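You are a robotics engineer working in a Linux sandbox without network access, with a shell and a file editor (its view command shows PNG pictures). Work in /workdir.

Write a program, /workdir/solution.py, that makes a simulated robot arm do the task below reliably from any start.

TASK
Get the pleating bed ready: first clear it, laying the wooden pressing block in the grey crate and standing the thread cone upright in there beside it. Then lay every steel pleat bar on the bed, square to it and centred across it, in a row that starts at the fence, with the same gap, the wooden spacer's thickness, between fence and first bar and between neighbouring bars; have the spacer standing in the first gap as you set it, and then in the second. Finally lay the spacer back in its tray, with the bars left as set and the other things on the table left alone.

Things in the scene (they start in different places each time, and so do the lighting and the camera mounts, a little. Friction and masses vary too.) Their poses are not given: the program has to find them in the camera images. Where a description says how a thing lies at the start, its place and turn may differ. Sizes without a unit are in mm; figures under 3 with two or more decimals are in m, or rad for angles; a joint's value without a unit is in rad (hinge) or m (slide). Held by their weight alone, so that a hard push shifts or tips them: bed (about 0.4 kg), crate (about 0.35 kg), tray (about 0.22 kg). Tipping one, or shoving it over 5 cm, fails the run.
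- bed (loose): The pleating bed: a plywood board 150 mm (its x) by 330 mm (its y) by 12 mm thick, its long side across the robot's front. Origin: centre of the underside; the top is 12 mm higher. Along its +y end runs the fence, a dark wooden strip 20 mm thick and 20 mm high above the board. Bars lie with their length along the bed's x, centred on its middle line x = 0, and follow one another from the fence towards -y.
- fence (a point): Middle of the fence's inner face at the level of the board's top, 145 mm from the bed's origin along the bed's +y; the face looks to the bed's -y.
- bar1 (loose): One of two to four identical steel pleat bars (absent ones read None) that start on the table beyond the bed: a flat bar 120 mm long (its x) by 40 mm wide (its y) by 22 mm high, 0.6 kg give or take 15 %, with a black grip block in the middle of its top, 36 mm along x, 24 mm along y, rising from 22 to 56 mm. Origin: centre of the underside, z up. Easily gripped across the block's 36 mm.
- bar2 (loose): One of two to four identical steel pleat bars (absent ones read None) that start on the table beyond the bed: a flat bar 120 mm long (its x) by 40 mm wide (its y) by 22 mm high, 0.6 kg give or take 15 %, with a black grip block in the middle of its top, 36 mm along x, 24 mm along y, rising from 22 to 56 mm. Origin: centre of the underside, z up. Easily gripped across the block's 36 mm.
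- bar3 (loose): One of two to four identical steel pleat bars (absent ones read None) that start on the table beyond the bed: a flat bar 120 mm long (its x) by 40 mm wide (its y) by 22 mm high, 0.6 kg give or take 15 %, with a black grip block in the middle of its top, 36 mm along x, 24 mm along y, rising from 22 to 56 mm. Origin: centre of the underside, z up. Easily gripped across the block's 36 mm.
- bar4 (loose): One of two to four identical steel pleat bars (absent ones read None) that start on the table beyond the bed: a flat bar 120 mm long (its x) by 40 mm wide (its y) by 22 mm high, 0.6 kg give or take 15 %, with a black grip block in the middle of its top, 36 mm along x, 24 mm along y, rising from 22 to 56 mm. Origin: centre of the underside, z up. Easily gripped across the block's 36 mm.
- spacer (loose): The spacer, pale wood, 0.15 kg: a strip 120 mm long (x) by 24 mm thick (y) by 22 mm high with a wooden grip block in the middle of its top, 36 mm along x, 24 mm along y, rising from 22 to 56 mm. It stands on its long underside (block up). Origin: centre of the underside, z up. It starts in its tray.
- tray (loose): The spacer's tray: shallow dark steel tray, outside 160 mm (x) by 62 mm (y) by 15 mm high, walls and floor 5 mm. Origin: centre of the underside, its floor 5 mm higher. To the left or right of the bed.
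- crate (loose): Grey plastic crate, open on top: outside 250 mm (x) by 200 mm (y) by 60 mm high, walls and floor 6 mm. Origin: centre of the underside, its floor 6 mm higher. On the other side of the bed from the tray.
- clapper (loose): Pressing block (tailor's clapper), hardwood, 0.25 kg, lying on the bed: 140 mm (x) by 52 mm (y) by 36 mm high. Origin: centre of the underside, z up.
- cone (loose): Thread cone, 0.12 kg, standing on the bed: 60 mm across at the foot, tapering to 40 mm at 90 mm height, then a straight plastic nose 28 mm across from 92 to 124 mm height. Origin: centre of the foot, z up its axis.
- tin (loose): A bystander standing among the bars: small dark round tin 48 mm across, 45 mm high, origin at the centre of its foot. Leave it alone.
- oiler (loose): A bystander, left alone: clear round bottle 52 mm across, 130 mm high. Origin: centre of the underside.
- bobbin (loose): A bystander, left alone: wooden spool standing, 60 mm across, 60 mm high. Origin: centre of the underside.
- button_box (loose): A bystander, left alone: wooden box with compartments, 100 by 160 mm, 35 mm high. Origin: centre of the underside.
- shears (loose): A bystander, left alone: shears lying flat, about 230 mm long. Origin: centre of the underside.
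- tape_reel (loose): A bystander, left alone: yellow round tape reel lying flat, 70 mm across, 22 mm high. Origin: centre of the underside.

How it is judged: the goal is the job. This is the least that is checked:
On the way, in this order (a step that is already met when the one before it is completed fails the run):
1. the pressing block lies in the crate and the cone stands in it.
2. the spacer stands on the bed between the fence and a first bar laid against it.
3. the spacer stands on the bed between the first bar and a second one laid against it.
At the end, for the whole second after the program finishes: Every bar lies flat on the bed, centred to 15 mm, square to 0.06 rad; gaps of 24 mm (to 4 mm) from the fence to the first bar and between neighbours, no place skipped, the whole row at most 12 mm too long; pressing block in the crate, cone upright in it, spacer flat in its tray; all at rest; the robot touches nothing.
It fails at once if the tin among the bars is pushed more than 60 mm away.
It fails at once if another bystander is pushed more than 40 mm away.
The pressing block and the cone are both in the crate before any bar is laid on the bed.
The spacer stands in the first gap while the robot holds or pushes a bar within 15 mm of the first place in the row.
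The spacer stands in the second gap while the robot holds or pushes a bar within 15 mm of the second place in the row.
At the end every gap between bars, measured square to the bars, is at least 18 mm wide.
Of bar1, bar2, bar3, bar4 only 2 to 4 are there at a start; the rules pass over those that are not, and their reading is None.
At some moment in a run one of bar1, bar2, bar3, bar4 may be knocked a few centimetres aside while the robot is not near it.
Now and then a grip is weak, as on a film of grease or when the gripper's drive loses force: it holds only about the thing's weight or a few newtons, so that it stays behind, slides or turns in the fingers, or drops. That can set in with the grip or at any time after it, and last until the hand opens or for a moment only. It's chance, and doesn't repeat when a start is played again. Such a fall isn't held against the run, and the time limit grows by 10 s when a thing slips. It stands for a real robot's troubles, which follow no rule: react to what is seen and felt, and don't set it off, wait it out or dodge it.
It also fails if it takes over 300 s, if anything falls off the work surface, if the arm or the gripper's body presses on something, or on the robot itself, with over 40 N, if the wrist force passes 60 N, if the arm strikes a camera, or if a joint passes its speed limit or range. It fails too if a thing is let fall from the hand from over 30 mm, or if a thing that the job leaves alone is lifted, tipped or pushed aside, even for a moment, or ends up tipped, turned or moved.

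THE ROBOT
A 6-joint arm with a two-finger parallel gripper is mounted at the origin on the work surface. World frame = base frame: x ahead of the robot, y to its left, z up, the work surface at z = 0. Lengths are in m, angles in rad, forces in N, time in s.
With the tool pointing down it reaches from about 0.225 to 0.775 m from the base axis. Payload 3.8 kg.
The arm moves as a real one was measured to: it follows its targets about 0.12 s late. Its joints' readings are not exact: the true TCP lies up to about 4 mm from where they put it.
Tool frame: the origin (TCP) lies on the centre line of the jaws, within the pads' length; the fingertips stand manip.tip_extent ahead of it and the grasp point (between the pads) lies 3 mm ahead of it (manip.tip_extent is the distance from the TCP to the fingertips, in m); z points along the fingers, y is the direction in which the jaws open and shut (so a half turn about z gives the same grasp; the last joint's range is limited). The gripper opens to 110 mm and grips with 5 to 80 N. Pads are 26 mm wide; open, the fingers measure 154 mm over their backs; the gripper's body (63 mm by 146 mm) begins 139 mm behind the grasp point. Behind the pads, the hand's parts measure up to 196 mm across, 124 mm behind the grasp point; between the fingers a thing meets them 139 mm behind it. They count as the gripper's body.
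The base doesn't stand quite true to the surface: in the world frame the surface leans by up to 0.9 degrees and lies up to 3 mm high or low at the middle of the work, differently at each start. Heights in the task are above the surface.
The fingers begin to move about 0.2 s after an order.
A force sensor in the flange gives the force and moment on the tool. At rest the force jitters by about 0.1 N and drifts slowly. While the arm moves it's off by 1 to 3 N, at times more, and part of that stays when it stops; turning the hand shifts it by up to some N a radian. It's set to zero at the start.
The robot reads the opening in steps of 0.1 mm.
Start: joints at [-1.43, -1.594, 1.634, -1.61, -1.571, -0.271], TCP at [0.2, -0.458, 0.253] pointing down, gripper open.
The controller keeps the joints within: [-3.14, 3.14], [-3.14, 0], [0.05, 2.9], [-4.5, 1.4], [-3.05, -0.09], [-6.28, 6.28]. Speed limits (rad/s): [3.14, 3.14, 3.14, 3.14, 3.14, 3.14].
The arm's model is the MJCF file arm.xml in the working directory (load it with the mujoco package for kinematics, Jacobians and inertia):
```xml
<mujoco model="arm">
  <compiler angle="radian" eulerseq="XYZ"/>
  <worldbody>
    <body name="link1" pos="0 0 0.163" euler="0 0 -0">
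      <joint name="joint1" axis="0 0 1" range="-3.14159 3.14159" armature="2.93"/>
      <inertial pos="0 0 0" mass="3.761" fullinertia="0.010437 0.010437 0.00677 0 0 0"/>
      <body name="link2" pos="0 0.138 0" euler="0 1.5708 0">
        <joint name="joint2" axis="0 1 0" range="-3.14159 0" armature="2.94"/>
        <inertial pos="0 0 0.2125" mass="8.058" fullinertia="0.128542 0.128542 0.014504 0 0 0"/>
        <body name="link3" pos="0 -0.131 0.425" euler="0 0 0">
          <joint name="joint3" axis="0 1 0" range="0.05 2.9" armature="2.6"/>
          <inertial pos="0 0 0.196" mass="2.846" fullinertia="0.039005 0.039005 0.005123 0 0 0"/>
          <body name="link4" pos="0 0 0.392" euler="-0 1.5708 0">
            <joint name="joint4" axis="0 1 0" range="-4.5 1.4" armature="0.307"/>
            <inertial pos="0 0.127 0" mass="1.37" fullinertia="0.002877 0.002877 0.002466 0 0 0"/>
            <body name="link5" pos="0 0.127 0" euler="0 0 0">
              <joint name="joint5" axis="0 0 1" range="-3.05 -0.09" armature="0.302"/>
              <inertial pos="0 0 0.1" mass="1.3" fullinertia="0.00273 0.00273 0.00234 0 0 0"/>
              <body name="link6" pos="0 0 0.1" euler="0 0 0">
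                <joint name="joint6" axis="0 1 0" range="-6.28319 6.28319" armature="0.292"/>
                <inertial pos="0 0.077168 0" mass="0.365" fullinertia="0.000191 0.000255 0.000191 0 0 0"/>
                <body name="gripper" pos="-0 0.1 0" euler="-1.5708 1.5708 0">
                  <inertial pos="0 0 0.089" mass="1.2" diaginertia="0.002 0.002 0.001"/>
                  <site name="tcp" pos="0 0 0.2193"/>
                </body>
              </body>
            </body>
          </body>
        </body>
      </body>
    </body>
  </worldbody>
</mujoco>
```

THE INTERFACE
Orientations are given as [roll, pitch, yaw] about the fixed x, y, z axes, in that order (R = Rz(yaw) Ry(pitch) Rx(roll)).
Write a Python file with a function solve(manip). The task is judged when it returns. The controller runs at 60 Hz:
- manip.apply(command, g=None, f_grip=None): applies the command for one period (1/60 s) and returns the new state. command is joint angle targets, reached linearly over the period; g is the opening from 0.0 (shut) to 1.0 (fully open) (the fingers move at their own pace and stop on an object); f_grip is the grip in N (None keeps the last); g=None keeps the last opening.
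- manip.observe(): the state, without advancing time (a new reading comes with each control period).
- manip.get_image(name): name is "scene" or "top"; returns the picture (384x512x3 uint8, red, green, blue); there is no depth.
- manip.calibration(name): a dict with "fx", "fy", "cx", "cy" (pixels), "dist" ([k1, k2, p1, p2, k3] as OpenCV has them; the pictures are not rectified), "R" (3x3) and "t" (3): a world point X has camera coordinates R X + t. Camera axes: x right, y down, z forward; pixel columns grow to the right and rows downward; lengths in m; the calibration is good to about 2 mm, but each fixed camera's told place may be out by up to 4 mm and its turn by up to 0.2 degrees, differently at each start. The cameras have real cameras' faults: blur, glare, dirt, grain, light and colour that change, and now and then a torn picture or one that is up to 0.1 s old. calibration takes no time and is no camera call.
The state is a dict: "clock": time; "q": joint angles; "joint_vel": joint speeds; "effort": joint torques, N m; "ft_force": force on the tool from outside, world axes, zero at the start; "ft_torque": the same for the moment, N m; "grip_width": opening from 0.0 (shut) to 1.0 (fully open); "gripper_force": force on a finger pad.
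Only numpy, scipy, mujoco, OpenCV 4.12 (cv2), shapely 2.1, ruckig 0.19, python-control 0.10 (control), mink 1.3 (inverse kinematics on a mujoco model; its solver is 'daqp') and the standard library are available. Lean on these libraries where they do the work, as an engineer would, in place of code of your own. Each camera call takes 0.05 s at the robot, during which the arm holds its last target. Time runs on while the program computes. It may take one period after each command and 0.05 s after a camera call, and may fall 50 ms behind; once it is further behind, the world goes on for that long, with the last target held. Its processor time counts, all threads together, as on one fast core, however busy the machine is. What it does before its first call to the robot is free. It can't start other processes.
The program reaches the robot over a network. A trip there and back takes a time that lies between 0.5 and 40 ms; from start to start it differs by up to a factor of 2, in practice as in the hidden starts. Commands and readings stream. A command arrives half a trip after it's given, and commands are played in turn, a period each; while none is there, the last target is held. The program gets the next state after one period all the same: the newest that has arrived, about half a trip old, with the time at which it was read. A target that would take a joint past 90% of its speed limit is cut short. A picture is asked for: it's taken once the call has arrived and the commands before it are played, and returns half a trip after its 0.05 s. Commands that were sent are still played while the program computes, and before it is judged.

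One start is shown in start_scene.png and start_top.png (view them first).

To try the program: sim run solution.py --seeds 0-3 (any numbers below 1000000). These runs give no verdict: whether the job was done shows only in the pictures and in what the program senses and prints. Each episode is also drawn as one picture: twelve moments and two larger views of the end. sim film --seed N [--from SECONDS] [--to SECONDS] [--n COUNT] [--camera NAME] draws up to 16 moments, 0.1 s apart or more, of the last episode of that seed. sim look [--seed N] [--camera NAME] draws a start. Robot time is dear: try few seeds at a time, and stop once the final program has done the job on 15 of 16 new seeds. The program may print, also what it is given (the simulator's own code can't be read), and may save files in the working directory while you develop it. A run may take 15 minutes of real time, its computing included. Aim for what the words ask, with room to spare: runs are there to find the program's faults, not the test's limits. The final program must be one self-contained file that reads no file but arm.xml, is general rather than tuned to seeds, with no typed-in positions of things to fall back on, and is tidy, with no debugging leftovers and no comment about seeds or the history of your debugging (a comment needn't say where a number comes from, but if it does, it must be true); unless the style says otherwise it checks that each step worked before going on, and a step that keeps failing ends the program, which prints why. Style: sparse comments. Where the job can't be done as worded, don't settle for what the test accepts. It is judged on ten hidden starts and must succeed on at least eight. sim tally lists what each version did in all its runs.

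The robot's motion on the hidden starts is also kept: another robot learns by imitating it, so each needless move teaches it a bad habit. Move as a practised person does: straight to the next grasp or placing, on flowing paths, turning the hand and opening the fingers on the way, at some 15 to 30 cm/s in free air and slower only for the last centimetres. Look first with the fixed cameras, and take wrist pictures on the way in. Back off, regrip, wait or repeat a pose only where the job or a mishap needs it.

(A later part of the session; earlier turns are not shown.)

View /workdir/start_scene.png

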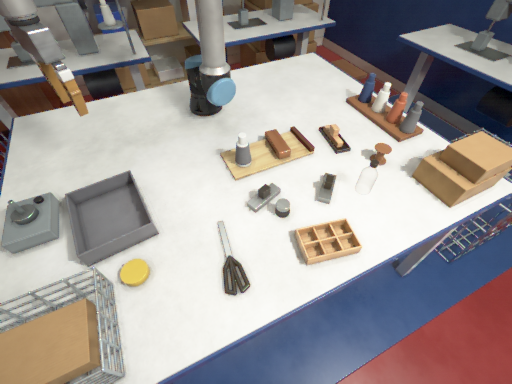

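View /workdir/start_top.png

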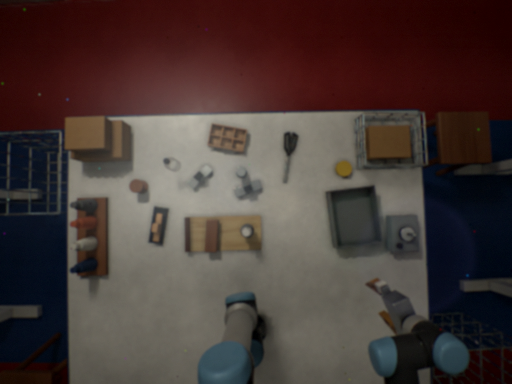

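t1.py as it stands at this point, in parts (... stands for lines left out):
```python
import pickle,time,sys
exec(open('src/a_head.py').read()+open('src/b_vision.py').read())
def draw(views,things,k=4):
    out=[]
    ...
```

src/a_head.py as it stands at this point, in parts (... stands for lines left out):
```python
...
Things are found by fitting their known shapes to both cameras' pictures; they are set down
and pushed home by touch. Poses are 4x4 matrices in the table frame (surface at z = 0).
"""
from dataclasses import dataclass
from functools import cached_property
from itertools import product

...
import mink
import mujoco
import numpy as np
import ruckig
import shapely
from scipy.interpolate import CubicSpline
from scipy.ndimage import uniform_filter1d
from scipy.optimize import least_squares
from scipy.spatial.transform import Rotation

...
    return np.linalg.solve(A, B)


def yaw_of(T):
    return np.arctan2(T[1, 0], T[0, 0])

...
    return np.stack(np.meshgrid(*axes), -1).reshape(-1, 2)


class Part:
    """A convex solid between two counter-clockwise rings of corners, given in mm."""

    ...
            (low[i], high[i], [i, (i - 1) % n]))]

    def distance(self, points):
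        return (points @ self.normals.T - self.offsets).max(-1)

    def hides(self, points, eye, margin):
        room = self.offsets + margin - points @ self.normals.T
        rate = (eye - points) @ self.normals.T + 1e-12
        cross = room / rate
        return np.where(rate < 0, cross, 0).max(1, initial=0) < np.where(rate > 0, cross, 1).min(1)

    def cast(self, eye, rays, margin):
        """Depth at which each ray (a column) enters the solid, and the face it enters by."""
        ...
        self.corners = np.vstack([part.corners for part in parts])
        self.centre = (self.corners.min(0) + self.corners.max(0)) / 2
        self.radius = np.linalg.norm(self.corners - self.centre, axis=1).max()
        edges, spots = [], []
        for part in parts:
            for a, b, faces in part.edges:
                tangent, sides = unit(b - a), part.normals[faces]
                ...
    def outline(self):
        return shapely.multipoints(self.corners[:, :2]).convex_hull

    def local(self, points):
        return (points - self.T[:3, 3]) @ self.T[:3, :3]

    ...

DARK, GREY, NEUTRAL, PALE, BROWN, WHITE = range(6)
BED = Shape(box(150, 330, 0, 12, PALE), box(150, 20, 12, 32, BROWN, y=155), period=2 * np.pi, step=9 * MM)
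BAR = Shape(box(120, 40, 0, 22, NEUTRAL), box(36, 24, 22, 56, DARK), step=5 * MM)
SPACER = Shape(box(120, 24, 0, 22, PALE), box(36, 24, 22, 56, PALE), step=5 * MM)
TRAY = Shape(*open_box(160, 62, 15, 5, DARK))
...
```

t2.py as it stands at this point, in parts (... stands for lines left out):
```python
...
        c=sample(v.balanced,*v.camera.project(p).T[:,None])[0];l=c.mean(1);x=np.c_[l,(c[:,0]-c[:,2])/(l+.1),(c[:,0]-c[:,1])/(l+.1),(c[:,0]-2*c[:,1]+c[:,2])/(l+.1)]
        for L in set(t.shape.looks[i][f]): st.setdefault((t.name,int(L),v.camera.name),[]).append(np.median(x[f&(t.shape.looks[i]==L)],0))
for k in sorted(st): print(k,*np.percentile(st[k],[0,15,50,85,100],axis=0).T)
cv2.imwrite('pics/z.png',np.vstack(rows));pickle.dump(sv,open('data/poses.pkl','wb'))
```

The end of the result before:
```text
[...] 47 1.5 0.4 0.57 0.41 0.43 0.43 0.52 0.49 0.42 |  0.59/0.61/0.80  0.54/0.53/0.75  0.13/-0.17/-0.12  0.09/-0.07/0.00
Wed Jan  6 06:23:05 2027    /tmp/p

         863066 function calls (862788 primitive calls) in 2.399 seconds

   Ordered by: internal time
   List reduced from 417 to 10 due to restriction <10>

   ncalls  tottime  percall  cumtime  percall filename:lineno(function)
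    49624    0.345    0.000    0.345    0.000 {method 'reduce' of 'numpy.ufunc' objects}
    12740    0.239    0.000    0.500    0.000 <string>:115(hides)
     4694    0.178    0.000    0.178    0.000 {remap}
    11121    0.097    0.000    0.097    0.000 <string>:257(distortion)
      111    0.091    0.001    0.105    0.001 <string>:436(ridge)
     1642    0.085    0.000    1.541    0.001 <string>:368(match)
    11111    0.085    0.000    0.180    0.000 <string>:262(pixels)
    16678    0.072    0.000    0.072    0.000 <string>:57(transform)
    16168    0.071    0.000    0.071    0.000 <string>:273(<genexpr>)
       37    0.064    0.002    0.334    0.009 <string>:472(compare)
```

```bash
cd /workdir; python - <<'E'
s=open('src/a_head.py').read()
s=s.replace("import ruckig\n","").replace("import least_squares","import least_squares, linprog").replace("from dataclasses","from collections import deque\nfrom dataclasses")
s=s.replace('''        return (points @ self.normals.T - self.offsets).max(-1)
''','''        return (self.normals @ points.T - self.offsets[:, None]).max(0)
''')
s=s.replace('''        room = self.offsets + margin - points @ self.normals.T
        rate = (eye - points) @ self.normals.T + 1e-12
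        cross = room / rate
        return np.where(rate < 0, cross, 0).max(1, initial=0) < np.where(rate > 0, cross, 1).min(1)
''','''        rate = self.normals @ (eye - points).T + 1e-12
        cross = (self.offsets[:, None] + margin - self.normals @ points.T) / rate
        return np.where(rate < 0, cross, 0).max(0) < np.where(rate > 0, cross, 1).min(0)
''')
s=s.replace('''    def local(self''','''    def at(self, T):
        return Thing(self.name, self.shape, T)

    def overlaps(self, other, depth):
        return self.outline.buffer(-depth).intersects(other.outline)

    def local(self''')
s=s.replace('''def yaw_of''','''def turn_between(A, B):
    return Rotation.from_matrix(B[:3, :3] @ A[:3, :3].T).as_rotvec()


def yaw_of''')
s=s.replace('''class Part:''','''def level(xy, z=0.0):
    return np.c_[xy, np.broadcast_to(z, len(xy))]


class Part:''')
s+='''LINKS = {'link2': Shape(box(120, 120, -60, 485), step=1), 'link3': Shape(box(95, 95, -60, 440), step=1),
         'link4': Shape(box(85, 180, -55, 55, y=85), step=1), 'link5': Shape(box(85, 160, 50, 145, y=20), step=1)}
PALM = Shape(box(63, 146, -212, -136), step=20 * MM)
FINGER = Shape(Part([(-13, 0, -48), (13, 0, -48), (13, 40, -48), (-13, 40, -48)],
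                    [(-13, 0, 22), (13, 0, 22), (13, 6, 22), (-13, 6, 22)], None),
               box(30, 43, -136, -48, y=21.5), step=10 * MM)


def hand_at(T, opening):
    return [Thing('finger', FINGER, T @ flat(yaw=yaw) @ flat(y=opening / 2)) for yaw in (0, np.pi)] + [
        Thing('palm', PALM, T)]

'''
open('src/a_head.py','w').write(s)
s=open('src/b_vision.py').read()
s=s.replace("/ 104, 0.5)","/ 104, 0.7)").replace("Thing(thing.name, thing.shape, thing.T)","thing.at(thing.T)").replace("Thing(thing.name, thing.shape, nudged(","thing.at(nudged(")
s=s.replace("np.c_[xy, 0 * xy[:, 0]]","level(xy)").replace("thing.outline.buffer(-4 * MM).intersects(other.outline)","thing.overlaps(other, 4 * MM)")
s=s.replace("def likely(view, xy, z, look","def likely(view, places, look").replace("    places = np.c_[xy, np.broadcast_to(z, len(xy))]\n","")
s=s.replace("np.c_[grid((0, 0), (0.006, 0.004), 0.004), np.full(15, 0.04)]","level(grid((0, 0), (0.006, 0.004), 0.004), 0.04)").replace("np.c_[grid((x, 0), (0.006, 0.012), 0.006), np.full(15, 0.022)]","level(grid((x, 0), (0.006, 0.012), 0.006), 0.022)")
s=s.replace("    xy = grid((0, 0), 0.01, 0.002)\n    shifts = level(xy)\n","    shifts = level(grid((0, 0), 0.01, 0.002))\n")
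s=s.replace("patch.camera.weight ** 3","patch.camera.weight ** 4")
open('src/b_vision.py','w').write(s)
E
cat > src/c_arm.py <<'E'

# ---------------------------------------------------------------- motion

CRUISE, ACCELERATION, JOINT_SPEED = 0.28, 1.1, 1.9
FULL_OPENING = 0.110
TOOL_LENGTH = 0.22


class Arm:
    def __init__(self, manip):
        self.manip = manip
        self.model = mujoco.MjModel.from_xml_path('arm.xml')
        self.kinematics = mink.Configuration(self.model)
        self.task = mink.FrameTask('tcp', 'site', position_cost=1.0, orientation_cost=0.3, lm_damping=0.05)
        self.table = np.eye(4)
        self.state = manip.observe()
        self.q = np.array(self.state['q'])
        self.wrenches = deque(maxlen=16)
        self.held_width = None

    def forward(self, q):
        self.kinematics.update(q)
        return self.frame('tcp', 'site')

    def frame(self, name, kind):
        return relative(self.table, self.kinematics.get_transform_frame_to_world(name, kind).as_matrix())

    def inverse(self, T, q):
        """Joint angles near q that give the tool pose T, or None if there are none."""
        self.kinematics.update(q)
        self.task.set_target(mink.SE3.from_matrix(self.table @ T))
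        for _ in range(30):
            if np.linalg.norm(self.task.compute_error(self.kinematics)) < 2e-5:
                q, (low, high) = self.kinematics.q, self.model.jnt_range.T
                return q if np.all((low + 0.08 < q) & (q < high - 0.08)) else None
            step = mink.solve_ik(self.kinematics, [self.task], 1.0, 'daqp', damping=1e-8, limits=[])
            self.kinematics.integrate_inplace(step, 1.0)
        return None

    @property
    def tool(self):
        return self.forward(self.q)

    @property
    def opening(self):
        return self.state['grip_width'] * FULL_OPENING

    def body(self):
        hand = hand_at(self.tool, self.opening)
        return hand + [Thing(name, shape, self.frame(name, 'body')) for name, shape in LINKS.items()]

    def step(self, q=None, opening=None, force=None):
        self.q = self.q if q is None else q
        self.state = self.manip.apply(self.q, None if opening is None else min(opening / FULL_OPENING, 1.0), force)
        self.wrenches.append(np.r_[self.state['ft_force'], self.state['ft_torque']])

    def wait(self, seconds, until=lambda: False):
        end = self.state['clock'] + seconds
        while self.state['clock'] < end:
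            self.step()
            if until():
                return True
        return False

    def timed(self, poses, arrival, creep):
        """Joint targets through the poses, one per period, ending with `creep` metres at the arrival speed."""
        knots = [self.q]
        for T in poses:
            knots.append(self.inverse(T, knots[-1]))
            if knots[-1] is None or np.abs(knots[-1] - knots[-2]).max() > 1:
                raise Mishap('the path leaves the reach of the arm')
        poses = [self.tool, *poses]
        lengths = np.cumsum([0] + [np.hypot(np.linalg.norm(A[:3, 3] - B[:3, 3]),
                                            0.04 * np.linalg.norm(A[:3, :3] - B[:3, :3])) + 1e-7
                                   for A, B in zip(poses, poses[1:])])
        path = CubicSpline(lengths, knots)
        s, ds = np.linspace(0, lengths[-1], 600, retstep=True)
        speed = np.clip(arrival + 7 * (s[-1] - creep - s), arrival, CRUISE)
        square = np.minimum(speed, JOINT_SPEED / (np.abs(path(s, 1)).max(1) + 1e-9)) ** 2
        square[[0, -1]] = 0
        gained = 2 * ACCELERATION * s
        square = np.minimum.accumulate(square - gained) + gained
        speed = np.sqrt(np.abs(np.minimum.accumulate((square + gained)[::-1])[::-1] - gained))
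        times = np.r_[0, np.cumsum(2 * ds / (speed[1:] + speed[:-1]))]
        s = np.interp(np.arange(-2 * DT, times[-1] + 4 * DT, DT), times, s)
        return uniform_filter1d(path(s), 7, axis=0, mode='nearest'), s

    def move(self, poses, arrival=CRUISE, creep=0.0, touch=20.0, opening=None):
        """Follow the poses. Returns True if the hand met something, and then stays where it did.

        `touch` is the force that counts as contact when slow; the fingers go to `opening` on the way.
        """
        targets, s = self.timed(poses, arrival, creep)
        speeds = np.diff(s, prepend=0) / DT
        readings = deque([self.state['q']], maxlen=3)
        for i, q in enumerate(targets):
            self.step(q, opening if s[i] > min(0.045, s[-1] / 3) else None)
            readings.append(self.state['q'])
            if self.held_width and self.opening < self.held_width - 5 * MM:
                self.brake(targets[i:])
                raise Mishap('it slipped out of the fingers')
            forces = np.array(self.wrenches)[:, :3]
            jolt = forces[-2:].mean(0) - np.median(forces[:10], 0)
            noise = 30 * speeds[max(0, i - 20):i + 1].max()
            if np.linalg.norm(jolt) > 20 or (s[-1] - s[i] < creep + 0.06 and jolt[2] > touch + noise):
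                self.step(np.array(readings[0]))
                return True
        return False

    def brake(self, targets):
        for index in np.cumsum(np.linspace(1, 0, 10)):
            self.step(np.array([np.interp(index, np.arange(len(targets)), joint) for joint in targets.T]))

    def shift(self, offset, **options):
        return self.move(line(self.tool, nudged(self.tool, offset)), **options)

    def feel(self, direction, reach):
        """Creep sideways until the held thing touches; the moment shows this better than the force."""
        targets, _ = self.timed(line(self.tool, nudged(self.tool, reach * direction)), 0.006, reach)
        axis = np.cross(UP, direction) / TOOL_LENGTH
        pushes = [wrench[3:] @ axis for wrench in list(self.wrenches)[-3:]]
        readings = deque(maxlen=3)
        for q in targets:
            self.step(q)
            readings.append(self.state['q'])
            pushes.append(self.wrenches[-1][3:] @ axis)
            if np.mean(pushes[-2:]) - np.median(pushes[:9]) > 0.6:
                self.step(np.array(readings[0]))
                return True
        return False


def line(A, B):
    shift, turn = B[:3, 3] - A[:3, 3], turn_between(A, B)
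    count = 2 + int(np.linalg.norm(shift) / 0.015 + np.linalg.norm(turn) / 0.2)
    return [nudged(A, u * shift, u * turn) for u in np.arange(1, count + 1) / count]


def footprints(things):
    """Outline, bottom and top of every part of the things."""
    corners = [transform(thing.T, part.corners) for thing in things for part in thing.shape.parts]
    owners = np.repeat(np.arange(len(corners)), [len(c) for c in corners])
    outlines = shapely.convex_hull(shapely.linestrings(np.vstack(corners)[:, :2], indices=owners))
    return outlines, np.array([c[:, 2].min() for c in corners]), np.array([c[:, 2].max() for c in corners])


def arch(A, B, load, obstacles, known_ground):
    """The lowest smooth arch from A to B that keeps the load, given in the tool frame, above the obstacles.

    Outside known_ground it also stays above every low bystander, wherever that stands.
    """
    side, headroom, bystander = 7 * MM, 13 * MM, 60 * MM
    u = np.linspace(0, 1, 19)
    blend = np.c_[(1 - u) ** 3, 3 * u * (1 - u) ** 2, 3 * u ** 2 * (1 - u), u ** 3]
    shift, turn = B[:3, 3] - A[:3, 3], turn_between(A, B)
    poses = [nudged(A, f * shift, f * turn) for f in blend[:, 2:].sum(1)]
    moving, bottoms, _ = footprints([thing.at(T @ thing.T) for T in poses for thing in load])
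    fixed, _, tops = footprints(obstacles)
    below = (shapely.dwithin(moving[:, None], fixed, np.where(tops > 0.08, 2.5 * side, side)) * tops).max(1)
    below = np.maximum(below, bystander * ~shapely.contains(known_ground, moving))
    heights = np.array([T[2, 3] for T in poses])
    needed = heights + (below + headroom - bottoms).reshape(len(poses), -1).max(1)
    rounding = min(0.012 + 0.1 * np.linalg.norm(shift[:2]), 0.5 * np.linalg.norm(shift[:2]))
    controls = linprog([1.3, 1, 1, 1.3], np.vstack([-blend, [1, -1, 0, 0], [0, 0, -1, 1]]),
                       np.r_[-needed, -rounding if needed[0] > heights[0] else 0, -rounding],
                       bounds=[(heights[0], None), (0, None), (0, None), (heights[-1] + headroom, None)]).x
    poses = [nudged(T, (z - T[2, 3]) * UP) for T, z in zip(poses, blend @ controls)]
    rise = line(A, poses[0]) if controls[0] > heights[0] + MM else []
    return rise + poses[1:] + line(poses[-1], B)


def clearance(hand, obstacles):
    points = np.vstack([transform(part.T, part.shape.points) for part in hand])
    return min(thing.distance(points).min() for thing in obstacles)

E
cat > src/d_job.py <<'E'

# ---------------------------------------------------------------- the scene

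BED_TOP, CRATE_FLOOR, TRAY_FLOOR = 12 * MM, 6 * MM, 5 * MM
FENCE_Y, GAP, BAR_WIDTH = 145 * MM, 24 * MM, 40 * MM
PITCH = GAP + BAR_WIDTH
REACH = 0.8
ON_ITS_SIDE = {BAR: np.pi / 2, SPACER: np.pi / 2, CLAPPER: np.pi / 2, CONE: np.pi / 2 + np.arctan(1 / 9)}


class Scene:
    """Where everything is believed to be, kept up to date from the cameras."""

    def __init__(self, manip, arm):
        self.manip, self.arm = manip, arm
        self.cameras = [Camera('scene', manip.calibration('scene'), weight=1.0, blur=0.7),
                        Camera('top', manip.calibration('top'), weight=0.5, blur=1.1)]
        views = self.look(frames=3)
        self.find_furniture(views)
        self.find_bars(views)
        self.movable = [self.clapper, self.cone, self.spacer, *self.bars]
        self.things = [self.bed, self.crate, self.tray, *self.movable, *self.bystanders]
        self.usual = {thing: scores(thing, views, self.besides(thing))[0] for thing in self.things}

    def look(self, frames=1, cameras=2):
        robot = self.arm.body()
        return [View(camera, [self.manip.get_image(camera.name) for _ in range(frames)], robot)
                for camera in self.cameras[:cameras]]

    def besides(self, *things):
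        return [other for other in self.things if other not in things]

    def find_furniture(self, views):
        def find(name, shape, places, yaws=None):
            fits = search(name, shape, views, places, yaws=yaws, count=2)
            if not fits or fits[0][0] < 0.12:
                raise Mishap(f"the {name} can't be seen")
            return fits[0][1]

        self.bed = find('bed', BED, level(grid((0.5, 0), (0.2, 0.24), 0.01)), np.arange(-0.42, 0.43, 0.07))
        on_bed = transform(self.bed.T, level(grid((0, 0), (0.07, 0.15), 0.005), BED_TOP))
        self.clapper, self.cone = find('pressing block', CLAPPER, on_bed), find('cone', CONE, on_bed)
        xy, bed_y = grid((0.45, 0), (0.24, 0.6), 0.012), self.bed.T[1, 3]
        self.crate = find('crate', CRATE, level(xy[np.abs(xy[:, 1] - bed_y) > 0.24]))
        xy = grid((0.45, 0), (0.24, 0.6), 0.005)
        xy = xy[(xy[:, 1] - bed_y) * np.sign(bed_y - self.crate.T[1, 3]) > 0.18]
        tray = find('tray', FULL_TRAY, likely(views[0], level(xy), PALE, 0.05))
        self.arm.table = align_cameras(views, [self.bed, self.crate, tray, self.clapper, self.cone])
        self.tray = Thing('tray', TRAY, tray.T)
        self.spacer = polish(Thing('spacer', SPACER, tray.T @ flat(z=TRAY_FLOOR)), views, [self.tray], rounds=4)

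    def find_bars(self, views):
        known = [self.bed, self.crate, self.tray, self.clapper, self.cone]
        xy = clear_of(grid((self.bed.T[0, 3] + 0.2, 0), (0.2, 0.5), 0.004), known, 0.012)
        places = level(xy[np.linalg.norm(xy, axis=1) < REACH])
        fits = search('bar', BAR, views, likely(views[0], places, DARK, 0.03), known, count=12)
        fits = apart([(score * np.sqrt(np.prod([max(block_contrast(bar, view), 0) for view in views])), bar)
                      for score, bar in fits], 4)
        bars = [bar for rank, (merit, bar) in enumerate(fits) if merit > (0.05 if rank < 2 else 0.09)]
        if len(bars) < 2:
            raise Mishap('fewer than two bars can be seen')
        places = level(clear_of(xy, bars, 0.02))
        self.bystanders = [thing for name, shape, height in (('tin', TIN, 0), ('oiler', OILER, 0.12)) for _, thing in
                           search(name, shape, views, likely(views[0], places, DARK, height), count=3)[:1]]
        self.bars = [polish(bar, views, [t for t in known + bars + self.bystanders if t is not bar], rounds=4)
                     for bar in bars]

    def ground(self, xy):
        z = np.zeros(len(xy))
        for support, height in ((self.bed, BED_TOP), (self.crate, CRATE_FLOOR), (self.tray, TRAY_FLOOR)):
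            z[shapely.contains_xy(support.outline, *xy.T)] = height
        return level(xy, z)

    def review(self, views, things):
        """Check that the things are where they were, follow those that moved, and return the missing."""
        now = {thing: scores(thing, views, self.besides(thing))[0] for thing in things}
        doubtful = [thing for thing in things if now[thing] < 0.8 * self.usual[thing]
                    and views[0].edges(thing, self.besides(thing))[2] > 0.3]
        self.usual.update({thing: max(now[thing], 0.9 * self.usual[thing]) for thing in things if thing not in doubtful})
        for thing in sorted(doubtful, key=now.get, reverse=True):
            score, found = self.seek(thing, views, self.besides(*doubtful), 0.06, [np.eye(4)], PLANAR)
            if max(score, now[thing]) > 0.62 * self.usual[thing]:
                if score > 1.15 * now[thing]:
                    thing.T = polish(found, views, self.besides(*doubtful)).T
                self.usual[thing] = max(score, now[thing])
                doubtful.remove(thing)
        return doubtful

    def seek(self, thing, views, others, radius, rests, axes):
        """The best fit of the thing near its last place, in any of the resting poses."""
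        places = self.ground(grid(thing.centre[:2], radius, 0.005))
        if thing not in self.movable:
            yaws = yaw_of(thing.T) + np.arange(-0.2, 0.21, 0.05)
            return search(thing.name, thing.shape, views, level(places[:, :2]), others, yaws, count=1)[0]
        solid = [other for other in others if other in self.movable + self.bystanders]
        fits = [fit for rest in rests
                for fit in search(thing.name, thing.shape, views, places, others, rest=rest, count=4, axes=axes)
                if all(other.distance(transform(fit[1].T, thing.shape.core)).min() > 0 for other in solid)]
        return max(fits, key=lambda fit: fit[0], default=(0.0, thing))

    def recover(self, views, missing):
        """Find things that fell: upright or on their side, and failing that, leaning on something."""
        for i, thing in enumerate(missing):
            others, shape = self.besides(*missing[i:]), thing.shape
            rests = [np.eye(4), shape.resting((ON_ITS_SIDE[shape], 0, 0))]
            leaning = [shape.resting(turn_between(np.eye(4), pose(rotvec=lean) @ rest)) for rest in rests
                       for lean in ((0, 0.2, 0), (0, -0.45, 0), (0.4, 0, 0), (-0.8, 0, 0))]
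            perched = [flat(z=z) @ rest for rest in rests for z in (0.022, 0.05)]
            best = (0.0, thing)
            for radius, options in ((0.12, rests), (0.1, leaning + perched), (0.35, rests)):
                best = max(best, self.seek(thing, views, others, radius, options, FREE), key=lambda fit: fit[0])
                if best[0] > 0.85 * self.usual[thing]:
                    break
            if best[0] < 0.2:
                raise Mishap(f"the {thing.name} can't be found")
            self.usual[thing], thing.T = best[0], polish(best[1], views, others, FREE).T


# ---------------------------------------------------------------- the job

@dataclass
class Grip:
    width: float
    height: float
    yaw: float
    force: float


GRIPS = {BAR: Grip(36 * MM, 52 * MM, np.pi / 2, 30), SPACER: Grip(36 * MM, 52 * MM, np.pi / 2, 20),
         CLAPPER: Grip(52 * MM, 31 * MM, 0, 22), CONE: Grip(28 * MM, 119 * MM, 0, 18)}
HALF_TURN = flat(yaw=np.pi)
POINTING_DOWN = pose(rotvec=(np.pi, 0, 0))
STAND_OFF = 9 * MM
MAX_TRIES = 5


class Job:
    def __init__(self, manip):
        self.arm = Arm(manip)
        self.scene = persist(lambda: Scene(manip, self.arm))
        self.row = []
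        self.gauged = []
        self.hand_doubt = np.eye(2) * (3 * MM) ** 2
        self.in_hand = None

    def run(self):
        tries = Counter()
        while True:
            step = self.next_step()
            if step is None:
                self.withdraw()
                self.take_stock()
                step = self.next_step()
                if step is None:
                    return
            label, thing, goal, set_down = step
            tries[label] += 1
            if tries[label] > MAX_TRIES:
                raise Failure(f'{label} has failed {MAX_TRIES} times')
            print(f"{self.arm.state['clock']:5.1f} s: {label}")
            try:
                set_down(thing, self.pick(thing, goal))
                self.release(thing)
            except Mishap as mishap:
                print(f"{self.arm.state['clock']:5.1f} s: {mishap}")
                self.abandon(thing)
                self.take_stock()

    # What to do next

    def next_step(self):
        """(label, thing, goal, way of setting it down) for the first thing out of place, or None."""
        scene = self.scene
        for thing in (scene.clapper, scene.cone):
            if not self.stands_in(thing, scene.crate):
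                return f'putting the {thing.name} in the crate', thing, self.crate_place(thing), self.put
        for k in range(len(scene.bars)):
            if self.bar_is_set(k):
                continue
            if len(self.gauged) <= k < 2 and not self.spacer_is_in(k):
                return self.bed_step(f'standing the spacer in gap {k + 1}', scene.spacer, k)
            if k == len(self.row):
                goal = self.bed_place(BAR, k)[:3, 3]
                self.row.append(min((bar for bar in scene.bars if bar not in self.row),
                                    key=lambda bar: np.linalg.norm(bar.centre - goal)))
            return self.bed_step(f'setting bar {k + 1}', self.row[k], k)
        return None if self.stands_in(scene.spacer, scene.tray) else self.step_aside(scene.spacer)

    def bed_step(self, label, thing, k):
        goal = self.bed_place(thing.shape, k)
        if tilt_of(thing.T) > 0.6:
            return self.step_aside(thing)
        for other in (self.scene.spacer, *self.scene.bars):
            if other is not thing and thing.at(goal).overlaps(other, 4 * MM):
                return self.step_aside(other, [thing.at(goal)])
        return label, thing, goal, partial(self.set_on_bed, k)

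    def step_aside(self, thing, keep_free=()):
        if tilt_of(thing.T) > 0.6:
            return f'standing the {thing.name} up', thing, self.free_place(thing, keep_free), self.put
        if thing is self.scene.spacer:
            return 'laying the spacer in its tray', thing, self.scene.tray.T @ flat(z=TRAY_FLOOR), self.put
        return 'moving a bar out of the way', thing, self.free_place(thing, keep_free), self.put

    @staticmethod
    def stands_in(thing, container):
        return tilt_of(thing.T) < 0.1 and thing.T[2, 3] < 11 * MM and container.outline.contains(thing.outline)

    def on_bed(self, thing):
        """The thing's x, y and skew in the bed's frame."""
        T = relative(self.scene.bed.T, thing.T)
        return T[0, 3], T[1, 3], wrap(yaw_of(T), np.pi)

    def gap_start(self, k):
        if k > 0:
            return self.on_bed(self.row[k - 1])[1] - BAR_WIDTH / 2
        return self.gauged[0] + BAR_WIDTH / 2 + GAP if self.gauged else FENCE_Y

    def bed_place(self, shape, k):
        y = self.gap_start(k) - (GAP / 2 if shape is SPACER else GAP + BAR_WIDTH / 2)
        return self.scene.bed.T @ flat(0, y, BED_TOP)

    def lies_at(self, thing, k, along, skew):
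        T = relative(self.bed_place(thing.shape, k), thing.T)
        return (np.all(np.abs(T[:3, 3]) < (9 * MM, along, 5 * MM))
                and abs(wrap(yaw_of(T), np.pi)) < skew and tilt_of(T) < 0.1)

    def bar_is_set(self, k):
        return k < len(self.row) and len(self.gauged) > min(k, 1) and self.lies_at(self.row[k], k, 2.8 * MM, 0.045)

    def spacer_is_in(self, k):
        return self.lies_at(self.scene.spacer, k, 4.5 * MM, 0.07)

    def crate_place(self, thing):
        crate = self.scene.crate
        if thing is self.scene.clapper and not self.stands_in(self.scene.cone, crate):
            return crate.T @ flat(-0.04 * np.sign(crate.T[0, 0]), 0, CRATE_FLOOR, np.pi / 2)
        mate = (self.scene.cone if thing is self.scene.clapper else self.scene.clapper).outline
        limits = shapely.union(crate.outline.buffer(-CRATE_FLOOR).exterior, mate)
        places = [crate.T @ flat(x, y, CRATE_FLOOR, np.pi / 2) for x, y in grid((0, 0), (0.075, 0.045), 0.015)]
        room = shapely.distance(footprints([thing.at(T) for T in places])[0], limits).reshape(len(places), -1).min(1)
        return places[np.argmax(room - [0.02 * np.linalg.norm(T[:3, 3] - crate.T[:3, 3]) for T in places])]

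    def free_place(self, thing, keep_free):
        """The nearest roomy place on the bed, or on the bare table between the bed and the robot."""
        bed = self.scene.bed
        taken = shapely.union_all([t.outline for t in (*self.scene.besides(thing, bed), *keep_free)])
        places = [bed.T @ flat(x, y, z) for x, z in ((0, BED_TOP), (-0.15, 0)) for y in np.arange(-0.13, 0.1, 0.02)]
        return max(places, key=lambda T: min(thing.at(T).outline.distance(taken), 0.06)
                   - 0.1 * np.linalg.norm(T[:3, 3] - thing.centre))

    # Handling

    def grasps(self, thing):
        """Tool poses in the thing's frame, each with a penalty; the hand leans to share a fallen thing's tilt."""
        grip, fallen = GRIPS[thing.shape], tilt_of(thing.T) > 0.6
        up, yaw = thing.T[2, :3], grip.yaw
        if thing.shape is CONE:
            yaw = np.arctan2(up[1], up[0]) if fallen else yaw_of(relative(thing.T, self.arm.tool))
        if fallen:
            side = np.sign(up[:2] @ (np.cos(yaw), np.sin(yaw)))
            pinch = flat(z=0.05 if thing.shape is CONE else 0.036, yaw=yaw)
            depth = 0.012 if thing.shape is CONE else 0.022
            return [(pinch @ pose(rotvec=(0, side * lean, 0)) @ flat(z=depth) @ POINTING_DOWN, 2 * abs(lean - 0.9))
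                    for lean in (0.6, 0.9, 1.1)]
        shifts = (0, -0.02, 0.02) if thing.shape is CLAPPER else (0,)
        return [(flat(x, 0, grip.height, yaw) @ POINTING_DOWN, 40 * abs(x)) for x in shifts]

    def choose_grasp(self, thing, goal):
        """The grasp, opening and goal turn that need least motion and leave the hand room."""
        arm, options = self.arm, []
        obstacles = [t for t in self.scene.besides(thing) if t is not self.scene.bed]
        obstacles.append(Thing('fence', FENCE, self.scene.bed.T))
        fallen_cone = thing.shape is CONE and tilt_of(thing.T) > 0.6
        width = 52 * MM if fallen_cone else GRIPS[thing.shape].width
        if thing.shape.period:
            goals = [goal, goal @ HALF_TURN]
        else:
            goals = [flat(*goal[:3, 3], yaw_of(thing.T) + i * np.pi / 4) for i in range(8 if fallen_cone else 1)]
        for grasp, penalty in self.grasps(thing):
            cramp, opening = min((300 * max(0, 0.012 - clearance(hand_at(thing.T @ grasp, width + extra), obstacles))
                                  - 60 * extra, width + extra) for extra in (0.028, 0.018))
            for end in goals:
                squeeze = 300 * max(0, 0.005 - clearance(hand_at(end @ grasp, width + 0.014), obstacles))
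                for G in (grasp, grasp @ HALF_TURN):
                    turns = turn_between(arm.tool, thing.T @ G), turn_between(thing.T, end)
                    cost = penalty + cramp + squeeze + np.linalg.norm(turns, axis=1).sum()
                    options.append((cost, G, opening, end))
        for _, G, opening, end in sorted(options, key=lambda option: option[0]):
            q = arm.q
            for T in (nudged(thing.T @ G, 0.07 * UP), thing.T @ G, nudged(end @ G, 0.07 * UP), end @ G):
                q = q if q is None else arm.inverse(T, q)
            if q is not None:
                return G, width, opening, end
        raise Mishap(f'the {thing.name} is out of reach')

    def route(self, goal, opening, thing=None):
        load = hand_at(np.eye(4), opening) + ([thing.at(self.in_hand)] if thing else [])
        return arch(self.arm.tool, goal, load, self.scene.besides(thing), self.scene.bed.outline.buffer(5 * MM))

    def pick(self, thing, goal):
        """Grip the thing; returns the goal, turned as suits that grip."""
        arm, force = self.arm, GRIPS[thing.shape].force
        grasp, width, opening, goal = self.choose_grasp(thing, goal)
        target = thing.T @ grasp
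        if arm.move(self.route(target, opening), arrival=0.04, touch=5, opening=opening):
            if np.linalg.norm(arm.tool[:3, 3] - target[:3, 3]) > 8 * MM:
                raise Mishap(f'the hand met something on its way to the {thing.name}')
            arm.shift(3 * MM * UP)
        arm.step(opening=0, force=force)
        arm.wait(1.2, lambda: arm.state['gripper_force'] > 0.7 * force or arm.opening < width - 8 * MM)
        views = self.scene.look(cameras=1)
        if tilt_of(thing.T) < 0.03 and abs(arm.opening - width) < 6 * MM:
            self.see_in_hand(thing, views)
        arm.step()
        if abs(arm.opening - width) > 6 * MM:
            raise Mishap(f'the fingers did not close properly on the {thing.name}')
        self.in_hand, arm.held_width = relative(arm.tool, thing.T), arm.opening
        return goal

    def see_in_hand(self, thing, views):
        """Locate a gripped, standing thing. The jaws centre it, which shows where the hand really is."""
        others = self.scene.besides(thing)
        seen = sighting(thing, views[0], others, SLIDING)
        tool = self.arm.tool
        jaws = tool[:2, 1]
        miss = (seen.T[:2, 3] - tool[:2, 3]) @ jaws
        spread = jaws @ self.hand_doubt @ jaws + (1.3 * MM) ** 2
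        if scores(seen, views, others)[0] < 0.15 or miss ** 2 > 14 * spread:
            return False
        gain = self.hand_doubt @ jaws / spread
        self.arm.table = self.arm.table @ flat(*(-gain * miss))
        self.hand_doubt += np.eye(2) * (0.6 * MM) ** 2 - np.outer(gain, gain) * spread
        thing.T = seen.T
        return True

    def put(self, thing, goal):
        """Carry the thing to the goal and lower it until it is felt to stand."""
        arm, overshoot = self.arm, 10 * MM
        target = goal @ np.linalg.inv(self.in_hand)
        path = self.route(target, arm.opening, thing) + line(target, nudged(target, -overshoot * UP))
        if not arm.move(path, arrival=0.014, creep=overshoot + 3 * MM, touch=1.8):
            raise Mishap(f'the {thing.name} did not come to stand')
        miss = arm.tool[:3, 3] - target[:3, 3]
        if np.linalg.norm(miss[:2]) > 5 * MM or miss[2] > 28 * MM:
            raise Mishap(f'the {thing.name} met something on the way')
        thing.T = nudged(goal, (*miss[:2], 0))
        self.in_hand = relative(arm.tool, thing.T)

    def set_on_bed(self, k, thing, goal):
        """Land the thing clear of its neighbours, then bring it home: by touch where the spacer serves."""
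        arm, scene = self.arm, self.scene
        towards_fence = scene.bed.T[:3, 1]
        by_touch = thing is scene.spacer or (k < 2 and self.spacer_is_in(k))
        spacer_behind = not by_touch and thing.at(goal).overlaps(scene.spacer, -STAND_OFF)
        away = -1 if by_touch else np.sign((goal[:3, 3] - scene.spacer.centre) @ towards_fence) * spacer_behind
        self.put(thing, nudged(goal, away * STAND_OFF * towards_fence))
        hover = 0.6 * MM * UP
        arm.shift(hover)
        if not self.see_in_hand(thing, scene.look(cameras=1)):
            raise Mishap(f'the {thing.name} is not standing where it was put')
        self.in_hand = relative(arm.tool, thing.T)
        remaining = (goal[:3, 3] - thing.T[:3, 3]) @ towards_fence - 3 * MM * by_touch
        if abs(remaining) > 0.6 * MM:
            arm.shift(remaining * towards_fence, arrival=0.012)
        if by_touch and not arm.feel(towards_fence, 9 * MM):
            raise Mishap(f'the {thing.name} found nothing to lie against')
        thing.T = arm.tool @ self.in_hand
        if by_touch and thing is not scene.spacer:
            self.gauged[k:k + 1] = [self.on_bed(thing)[1]]

    def let_go(self, thing):
        """Order the fingers open; returns the test for their being so."""
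        arm = self.arm
        if self.in_hand is not None:
            thing.T = arm.tool @ self.in_hand
        opening = max(arm.held_width or GRIPS[thing.shape].width, arm.opening) + 0.014
        self.in_hand = arm.held_width = None
        arm.step(opening=opening)
        return lambda: arm.opening > min(opening, FULL_OPENING) - 0.007

    def release(self, thing):
        """Open the fingers, meanwhile checking on the bars, and see that the thing has stayed put."""
        scene = self.scene
        is_open = self.let_go(thing)
        views = scene.look()
        missing = scene.review(views, [t for t in (scene.bed, scene.spacer, *scene.bars) if t is not thing])
        if thing is scene.cone:
            scene.bed.T = polish(scene.bed, views[:1], scene.besides(scene.bed), rounds=4).T
        self.arm.wait(1, is_open)
        if missing or scene.review(scene.look(cameras=1), [thing]):
            self.take_stock()

    # Mishaps

    def abandon(self, thing):
        """Free the hand after a mishap, first lowering anything that it still holds."""
        arm = self.arm
        if arm.held_width and arm.opening > arm.held_width - 5 * MM:
            arm.wait(0.3)
            drop = thing.at(arm.tool @ self.in_hand).corners[:, 2].min() + 5 * MM
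            with suppress(Mishap):
                arm.shift(-drop * UP, arrival=0.02, creep=drop, touch=2.5)
        arm.wait(1, self.let_go(thing))

    def withdraw(self):
        self.arm.shift(max(0.13 - self.arm.tool[2, 3], 0) * UP)

    def stand_back(self):
        """Draw the hand in towards the base, out of both cameras' way."""
        tool = self.arm.tool
        goal = flat(*0.27 * unit(tool[:2, 3]), 0.2, yaw_of(tool)) @ POINTING_DOWN
        if np.linalg.norm(goal[:3, 3] - tool[:3, 3]) > 0.02:
            self.arm.move(self.route(goal, self.arm.opening))
            self.arm.wait(0.2)

    def take_stock(self):
        scene = self.scene
        things = scene.besides(*scene.bystanders)

        def look_everywhere():
            self.stand_back()
            views = scene.look(frames=3)
            scene.recover(views, [thing for thing in scene.review(views, things) if thing in scene.movable])

        if any(thing in scene.movable for thing in scene.review(scene.look(), things)):
            persist(look_everywhere)


def persist(action, tries=3):
    for _ in range(tries):
        try:
            return action()
        except Mishap as mishap:
            reason = str(mishap)
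    raise Failure(reason)


def solve(manip):
    try:
        Job(manip).run()
        print('The pleating bed is ready.')
    except Failure as failure:
        print(f'Stopped: {failure}.')
E
python - <<'E'
s=open('src/a_head.py').read()
s=s.replace("import deque","import Counter, deque\nfrom contextlib import suppress").replace("import cached_property","import cached_property, partial")
s=s.replace("BAR = Shape","FENCE = Shape(BED.parts[1])\nBAR = Shape")
s=s.replace("        edges, spots = [], []\n","        self.core = np.vstack([(part.corners + 2 * part.corners.mean(0)) / 3 for part in parts])\n        edges, spots = [], []\n")
open('src/a_head.py','w').write(s)
s=open('src/b_vision.py').read()
s=s.replace("PLANAR, FREE = ","SLIDING, PLANAR, FREE = [0, 1], ")
a=s.index("def sighting");b=s.index("def align_cameras")
s=s[:a]+'''def sighting(thing, view, others, axes=PLANAR):
    """The thing as one camera alone sees it, close to where it is thought to be."""
    shifts = level(grid((0, 0), 0.012, 0.002))
    thing = thing.at(nudged(thing.T, shifts[scores(thing, [view], others, shifts, 120).argmax()]))
    return polish(refine(thing, [view], others, axes, reaches=(1.5, 1.2)), [view], others, axes, rounds=4)


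'''+s[b:]
open('src/b_vision.py','w').write(s)
E
cat > src/z_dev.py <<'E'


import pickle as _pk, time as _tm, traceback as _tb, os as _os
np.set_printoptions(precision=2, suppress=True, linewidth=200)
_L={'st':[],'looks':[],'ev':[]}
def _wrap(cls,name,after):
    f=getattr(cls,name)
    def g(self,*a,**k):
        r=f(self,*a,**k);after(self,r,*a,**k);return r
    setattr(cls,name,g)
_wrap(Arm,'step',lambda s,r,*a,**k:_L['st'].append((s.q,s.state)))
_wrap(Scene,'look',lambda s,r,*a,**k:_L['looks'].append(dict(t=s.arm.state['clock'],fr=[v.frames for v in r],cam=[c.T for c in s.cameras],q=s.arm.q,st=s.arm.state,table=s.arm.table,things=[(t.name,t.T) for t in getattr(s,'things',[])])))
_sih=Job.see_in_hand
def _s(self,t,v):
    a=t.T[:2,3].copy();b=self.arm.tool[:2,3];r=_sih(self,t,v);print('      seen',r,'moved',(t.T[:2,3]-a)*1e3,'vs tool',(t.T[:2,3]-b)*1e3);return r
Job.see_in_hand=_s
_put=Job.put
def _p(self,t,g):
    z=(g@np.linalg.inv(self.in_hand))[2,3];_put(self,t,g);print('      touch dz %.1f w %.1f'%((self.arm.tool[2,3]-z)*1e3,self.arm.opening*1e3))
Job.put=_p
_feel=Arm.feel
def _f(self,*a):
    p=self.tool[:3,3];r=_feel(self,*a);print('      felt',r,'%.1f'%(np.linalg.norm(self.tool[:3,3]-p)*1e3));return r
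Arm.feel=_f
_wrap(Scene,'seek',lambda s,r,t,v,o,rad,*a:print('      seek',t.name,rad,'usual %.2f now %.2f found %.2f'%(s.usual[t],scores(t,v,s.besides(t))[0],r[0]),(r[1].centre-t.centre)*1e3,'tilt %.2f'%tilt_of(r[1].T)))
_wrap(Job,'__init__',lambda s,r,m:_L.__setitem__('job',s))
_solve=solve
def solve(manip):
    _L['cal']={n:manip.calibration(n) for n in('scene','top')}
    try:
        _solve(manip)
        j=_L['job'];sc=j.scene;V=sc.look(3)
        for v in V:
            bed=polish(sc.bed,[v],sc.besides(sc.bed));P=[relative(bed.T,polish(b,[v],sc.besides(b)).T) for b in j.row]
            print('  END',v.camera.name,'gaps',-np.diff([.165]+[p[1,3] for p in P])*1e3-40,'x',np.array([p[0,3] for p in P])*1e3,'yaw%',np.array([wrap(yaw_of(p),np.pi) for p in P])*100,'bed',(bed.T-sc.bed.T)[:2,3]*1e3,'%.3f'%(yaw_of(bed.T)-yaw_of(sc.bed.T)))
    except Exception: print(_tb.format_exc()[-900:])
    finally:
        _L.pop('job',0);n='/workdir/data/r_%d.pkl'%_tm.time_ns();_pk.dump(_L,open(n,'wb'));print(n)
E
cat > go.sh <<'E'
#!/bin/bash
# usage: go.sh seeds [extra dev file]
cd /workdir; cat src/[a-d]_*.py > solution.py; cat solution.py src/z_dev.py $2 > dev.py
sim run dev.py --seeds $1 > log; python - <<'P'
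import re,os
for b in re.split(r'(?m)^(?=seed \d+:)',open('log').read()):
    m=re.search(r'\S+r_\d+.pkl',b)
    if m: os.rename(m[0],'data/run%s.pkl'%re.match(r'seed (\d+)',b)[1])
P
cat log >> alllog; grep -v pkl log
E
chmod +x go.sh; cat src/[a-d]_*.py > solution.py
cat > dry.py <<'E'
import pickle,time,sys,solution as S,numpy as np
class M:
    def __init__(s,k): s.d=pickle.load(open(f'data/s{k}.pkl','rb'));s.s=dict(s.d['s']);s.i=0;s.Q=[];s.w=1
    def observe(s):return s.s
    def calibration(s,n):return s.d['cal'][n]
    def get_image(s,n):s.i+=1;return s.d['im'][n][s.i%3]
    def apply(s,q,g,f):
        s.Q.append(q);s.s=dict(s.s,q=q,clock=s.s['clock']+1/60)
        if g is not None:s.s['grip_width']=g or s.w;s.s['gripper_force']=0 if g else 40
        j=s.j;s.s['ft_force']=np.zeros(3)
        if j.in_hand is not None:
            T=j.arm.tool@j.in_hand;s.s['ft_force'][2]=max(0,j.scene.ground(T[None,:2,3])[0,2]-T[2,3])*1e4
        return s.s
S.Scene.review=lambda *a:[];S.Job.see_in_hand=lambda *a:True
S.Arm.feel=lambda s,d,r:s.shift(.003*d) or True
pk=S.Job.pick
def p(j,t,g): j.arm.manip.w=S.GRIPS[t.shape].width/.11;return pk(j,t,g)
S.Job.pick=p;S.print=lambda *a:L.append(a[0])
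def run(k):
    global L;L=[]
    m=M(k);t=time.process_time();j=m.j=S.Job(m);t=time.process_time()-t
    try:j.run()
    except S.Failure as e:print(k,e,L)
    P=np.array([j.arm.forward(q)[:3,3] for q in m.Q])
    return '%d n=%d steps %d cpu %.1f T %.1f qd %.2f v %.2f q3min %.2f'%(k,len(j.scene.bars),len(L),t,m.s['clock'],abs(np.diff(m.Q,axis=0)).max()*60,np.linalg.norm(np.diff(P,axis=0),axis=1).max()*60,np.array(m.Q)[:,2].min()),P
from multiprocessing import Pool
R=Pool(4).map(run,range(48))
for l,_ in R:print(l)
import matplotlib.pyplot as pl
f,a=pl.subplots(3,figsize=(15,12));P=R[3][1];a[0].plot(P[:,1],P[:,2],'.-',ms=2);a[0].axis('equal');a[1].plot(np.linalg.norm(np.diff(P,axis=0),axis=1)*60);a[2].plot(P[:,2]);pl.savefig('pics/z.png')
E
export OMP_NUM_THREADS=1 OPENBLAS_NUM_THREADS=1; python dry.py 2>&1 | tail -60
```

View /workdir/pics/z.png

```text
0 n=4 steps 9 cpu 1.7 T 40.1 qd 1.75 v 0.28 q3min 1.30
1 n=2 steps 7 cpu 1.6 T 30.4 qd 1.90 v 0.28 q3min 1.22
2 n=3 steps 8 cpu 1.6 T 38.2 qd 1.74 v 0.28 q3min 1.27
3 n=4 steps 9 cpu 1.7 T 39.0 qd 0.85 v 0.28 q3min 1.30
4 n=4 steps 9 cpu 1.6 T 40.2 qd 1.56 v 0.28 q3min 1.28
5 n=2 steps 7 cpu 1.6 T 31.1 qd 0.87 v 0.28 q3min 1.42
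6 n=4 steps 9 cpu 1.6 T 42.7 qd 0.87 v 0.28 q3min 1.27
7 n=3 steps 8 cpu 1.7 T 37.1 qd 1.43 v 0.28 q3min 1.32
8 n=2 steps 7 cpu 1.6 T 35.3 qd 1.90 v 0.28 q3min 1.23
9 n=2 steps 7 cpu 1.6 T 33.4 qd 1.62 v 0.28 q3min 1.34
10 n=3 steps 8 cpu 1.7 T 34.7 qd 0.78 v 0.28 q3min 1.29
11 n=2 steps 7 cpu 1.6 T 36.8 qd 1.30 v 0.28 q3min 1.23
12 n=3 steps 8 cpu 1.6 T 34.7 qd 1.58 v 0.28 q3min 1.38
13 n=3 steps 8 cpu 1.6 T 37.1 qd 0.94 v 0.28 q3min 1.25
14 n=4 steps 9 cpu 1.6 T 41.3 qd 1.90 v 0.28 q3min 1.35
15 n=3 steps 8 cpu 1.6 T 36.6 qd 1.88 v 0.28 q3min 1.28
16 n=4 steps 9 cpu 1.6 T 37.8 qd 1.90 v 0.28 q3min 1.31
17 n=3 steps 8 cpu 1.6 T 39.5 qd 1.86 v 0.28 q3min 1.34
18 n=2 steps 7 cpu 1.5 T 34.0 qd 1.85 v 0.28 q3min 1.28
19 n=2 steps 7 cpu 1.4 T 34.9 qd 1.90 v 0.28 q3min 1.27
20 n=3 steps 8 cpu 1.6 T 37.3 qd 1.90 v 0.28 q3min 1.25
21 n=2 steps 7 cpu 1.6 T 34.2 qd 1.78 v 0.28 q3min 1.25
22 n=4 steps 9 cpu 1.7 T 39.7 qd 1.03 v 0.28 q3min 1.37
23 n=2 steps 7 cpu 1.5 T 30.1 qd 1.35 v 0.28 q3min 1.40
24 n=2 steps 7 cpu 1.6 T 31.1 qd 1.84 v 0.28 q3min 1.31
25 n=2 steps 7 cpu 1.6 T 33.4 qd 1.54 v 0.28 q3min 1.39
26 n=3 steps 8 cpu 1.6 T 36.3 qd 1.47 v 0.28 q3min 1.33
27 n=2 steps 7 cpu 1.5 T 32.2 qd 1.51 v 0.28 q3min 1.37
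28 n=4 steps 9 cpu 1.7 T 39.0 qd 0.87 v 0.28 q3min 1.26
29 n=2 steps 7 cpu 1.6 T 31.1 qd 1.90 v 0.28 q3min 1.35
30 n=4 steps 9 cpu 1.6 T 41.8 qd 1.44 v 0.28 q3min 1.26
31 n=4 steps 9 cpu 1.7 T 39.0 qd 1.42 v 0.28 q3min 1.30
32 n=2 steps 7 cpu 1.5 T 34.3 qd 1.90 v 0.28 q3min 1.24
33 n=3 steps 8 cpu 1.5 T 35.0 qd 0.90 v 0.28 q3min 1.28
34 n=4 steps 9 cpu 1.6 T 41.5 qd 1.67 v 0.28 q3min 1.25
35 n=2 steps 7 cpu 1.6 T 33.6 qd 1.50 v 0.28 q3min 1.25
36 n=4 steps 9 cpu 1.7 T 42.2 qd 1.50 v 0.28 q3min 1.29
37 n=4 steps 9 cpu 1.8 T 41.2 qd 1.63 v 0.28 q3min 1.27
38 n=2 steps 7 cpu 1.5 T 34.7 qd 1.90 v 0.28 q3min 1.39
39 n=2 steps 7 cpu 1.5 T 36.8 qd 0.97 v 0.28 q3min 1.36
40 n=3 steps 8 cpu 1.5 T 35.8 qd 1.48 v 0.28 q3min 1.27
41 n=4 steps 9 cpu 1.6 T 41.3 qd 1.52 v 0.28 q3min 1.30
42 n=4 steps 9 cpu 1.6 T 41.4 qd 1.67 v 0.28 q3min 1.24
43 n=2 steps 7 cpu 1.6 T 30.3 qd 1.90 v 0.28 q3min 1.41
44 n=2 steps 7 cpu 1.6 T 31.8 qd 1.49 v 0.28 q3min 1.45
45 n=2 steps 7 cpu 1.6 T 33.9 qd 1.36 v 0.28 q3min 1.30
46 n=4 steps 9 cpu 1.7 T 42.0 qd 1.90 v 0.28 q3min 1.46
47 n=2 steps 7 cpu 1.6 T 31.8 qd 1.52 v 0.28 q3min 1.36
```

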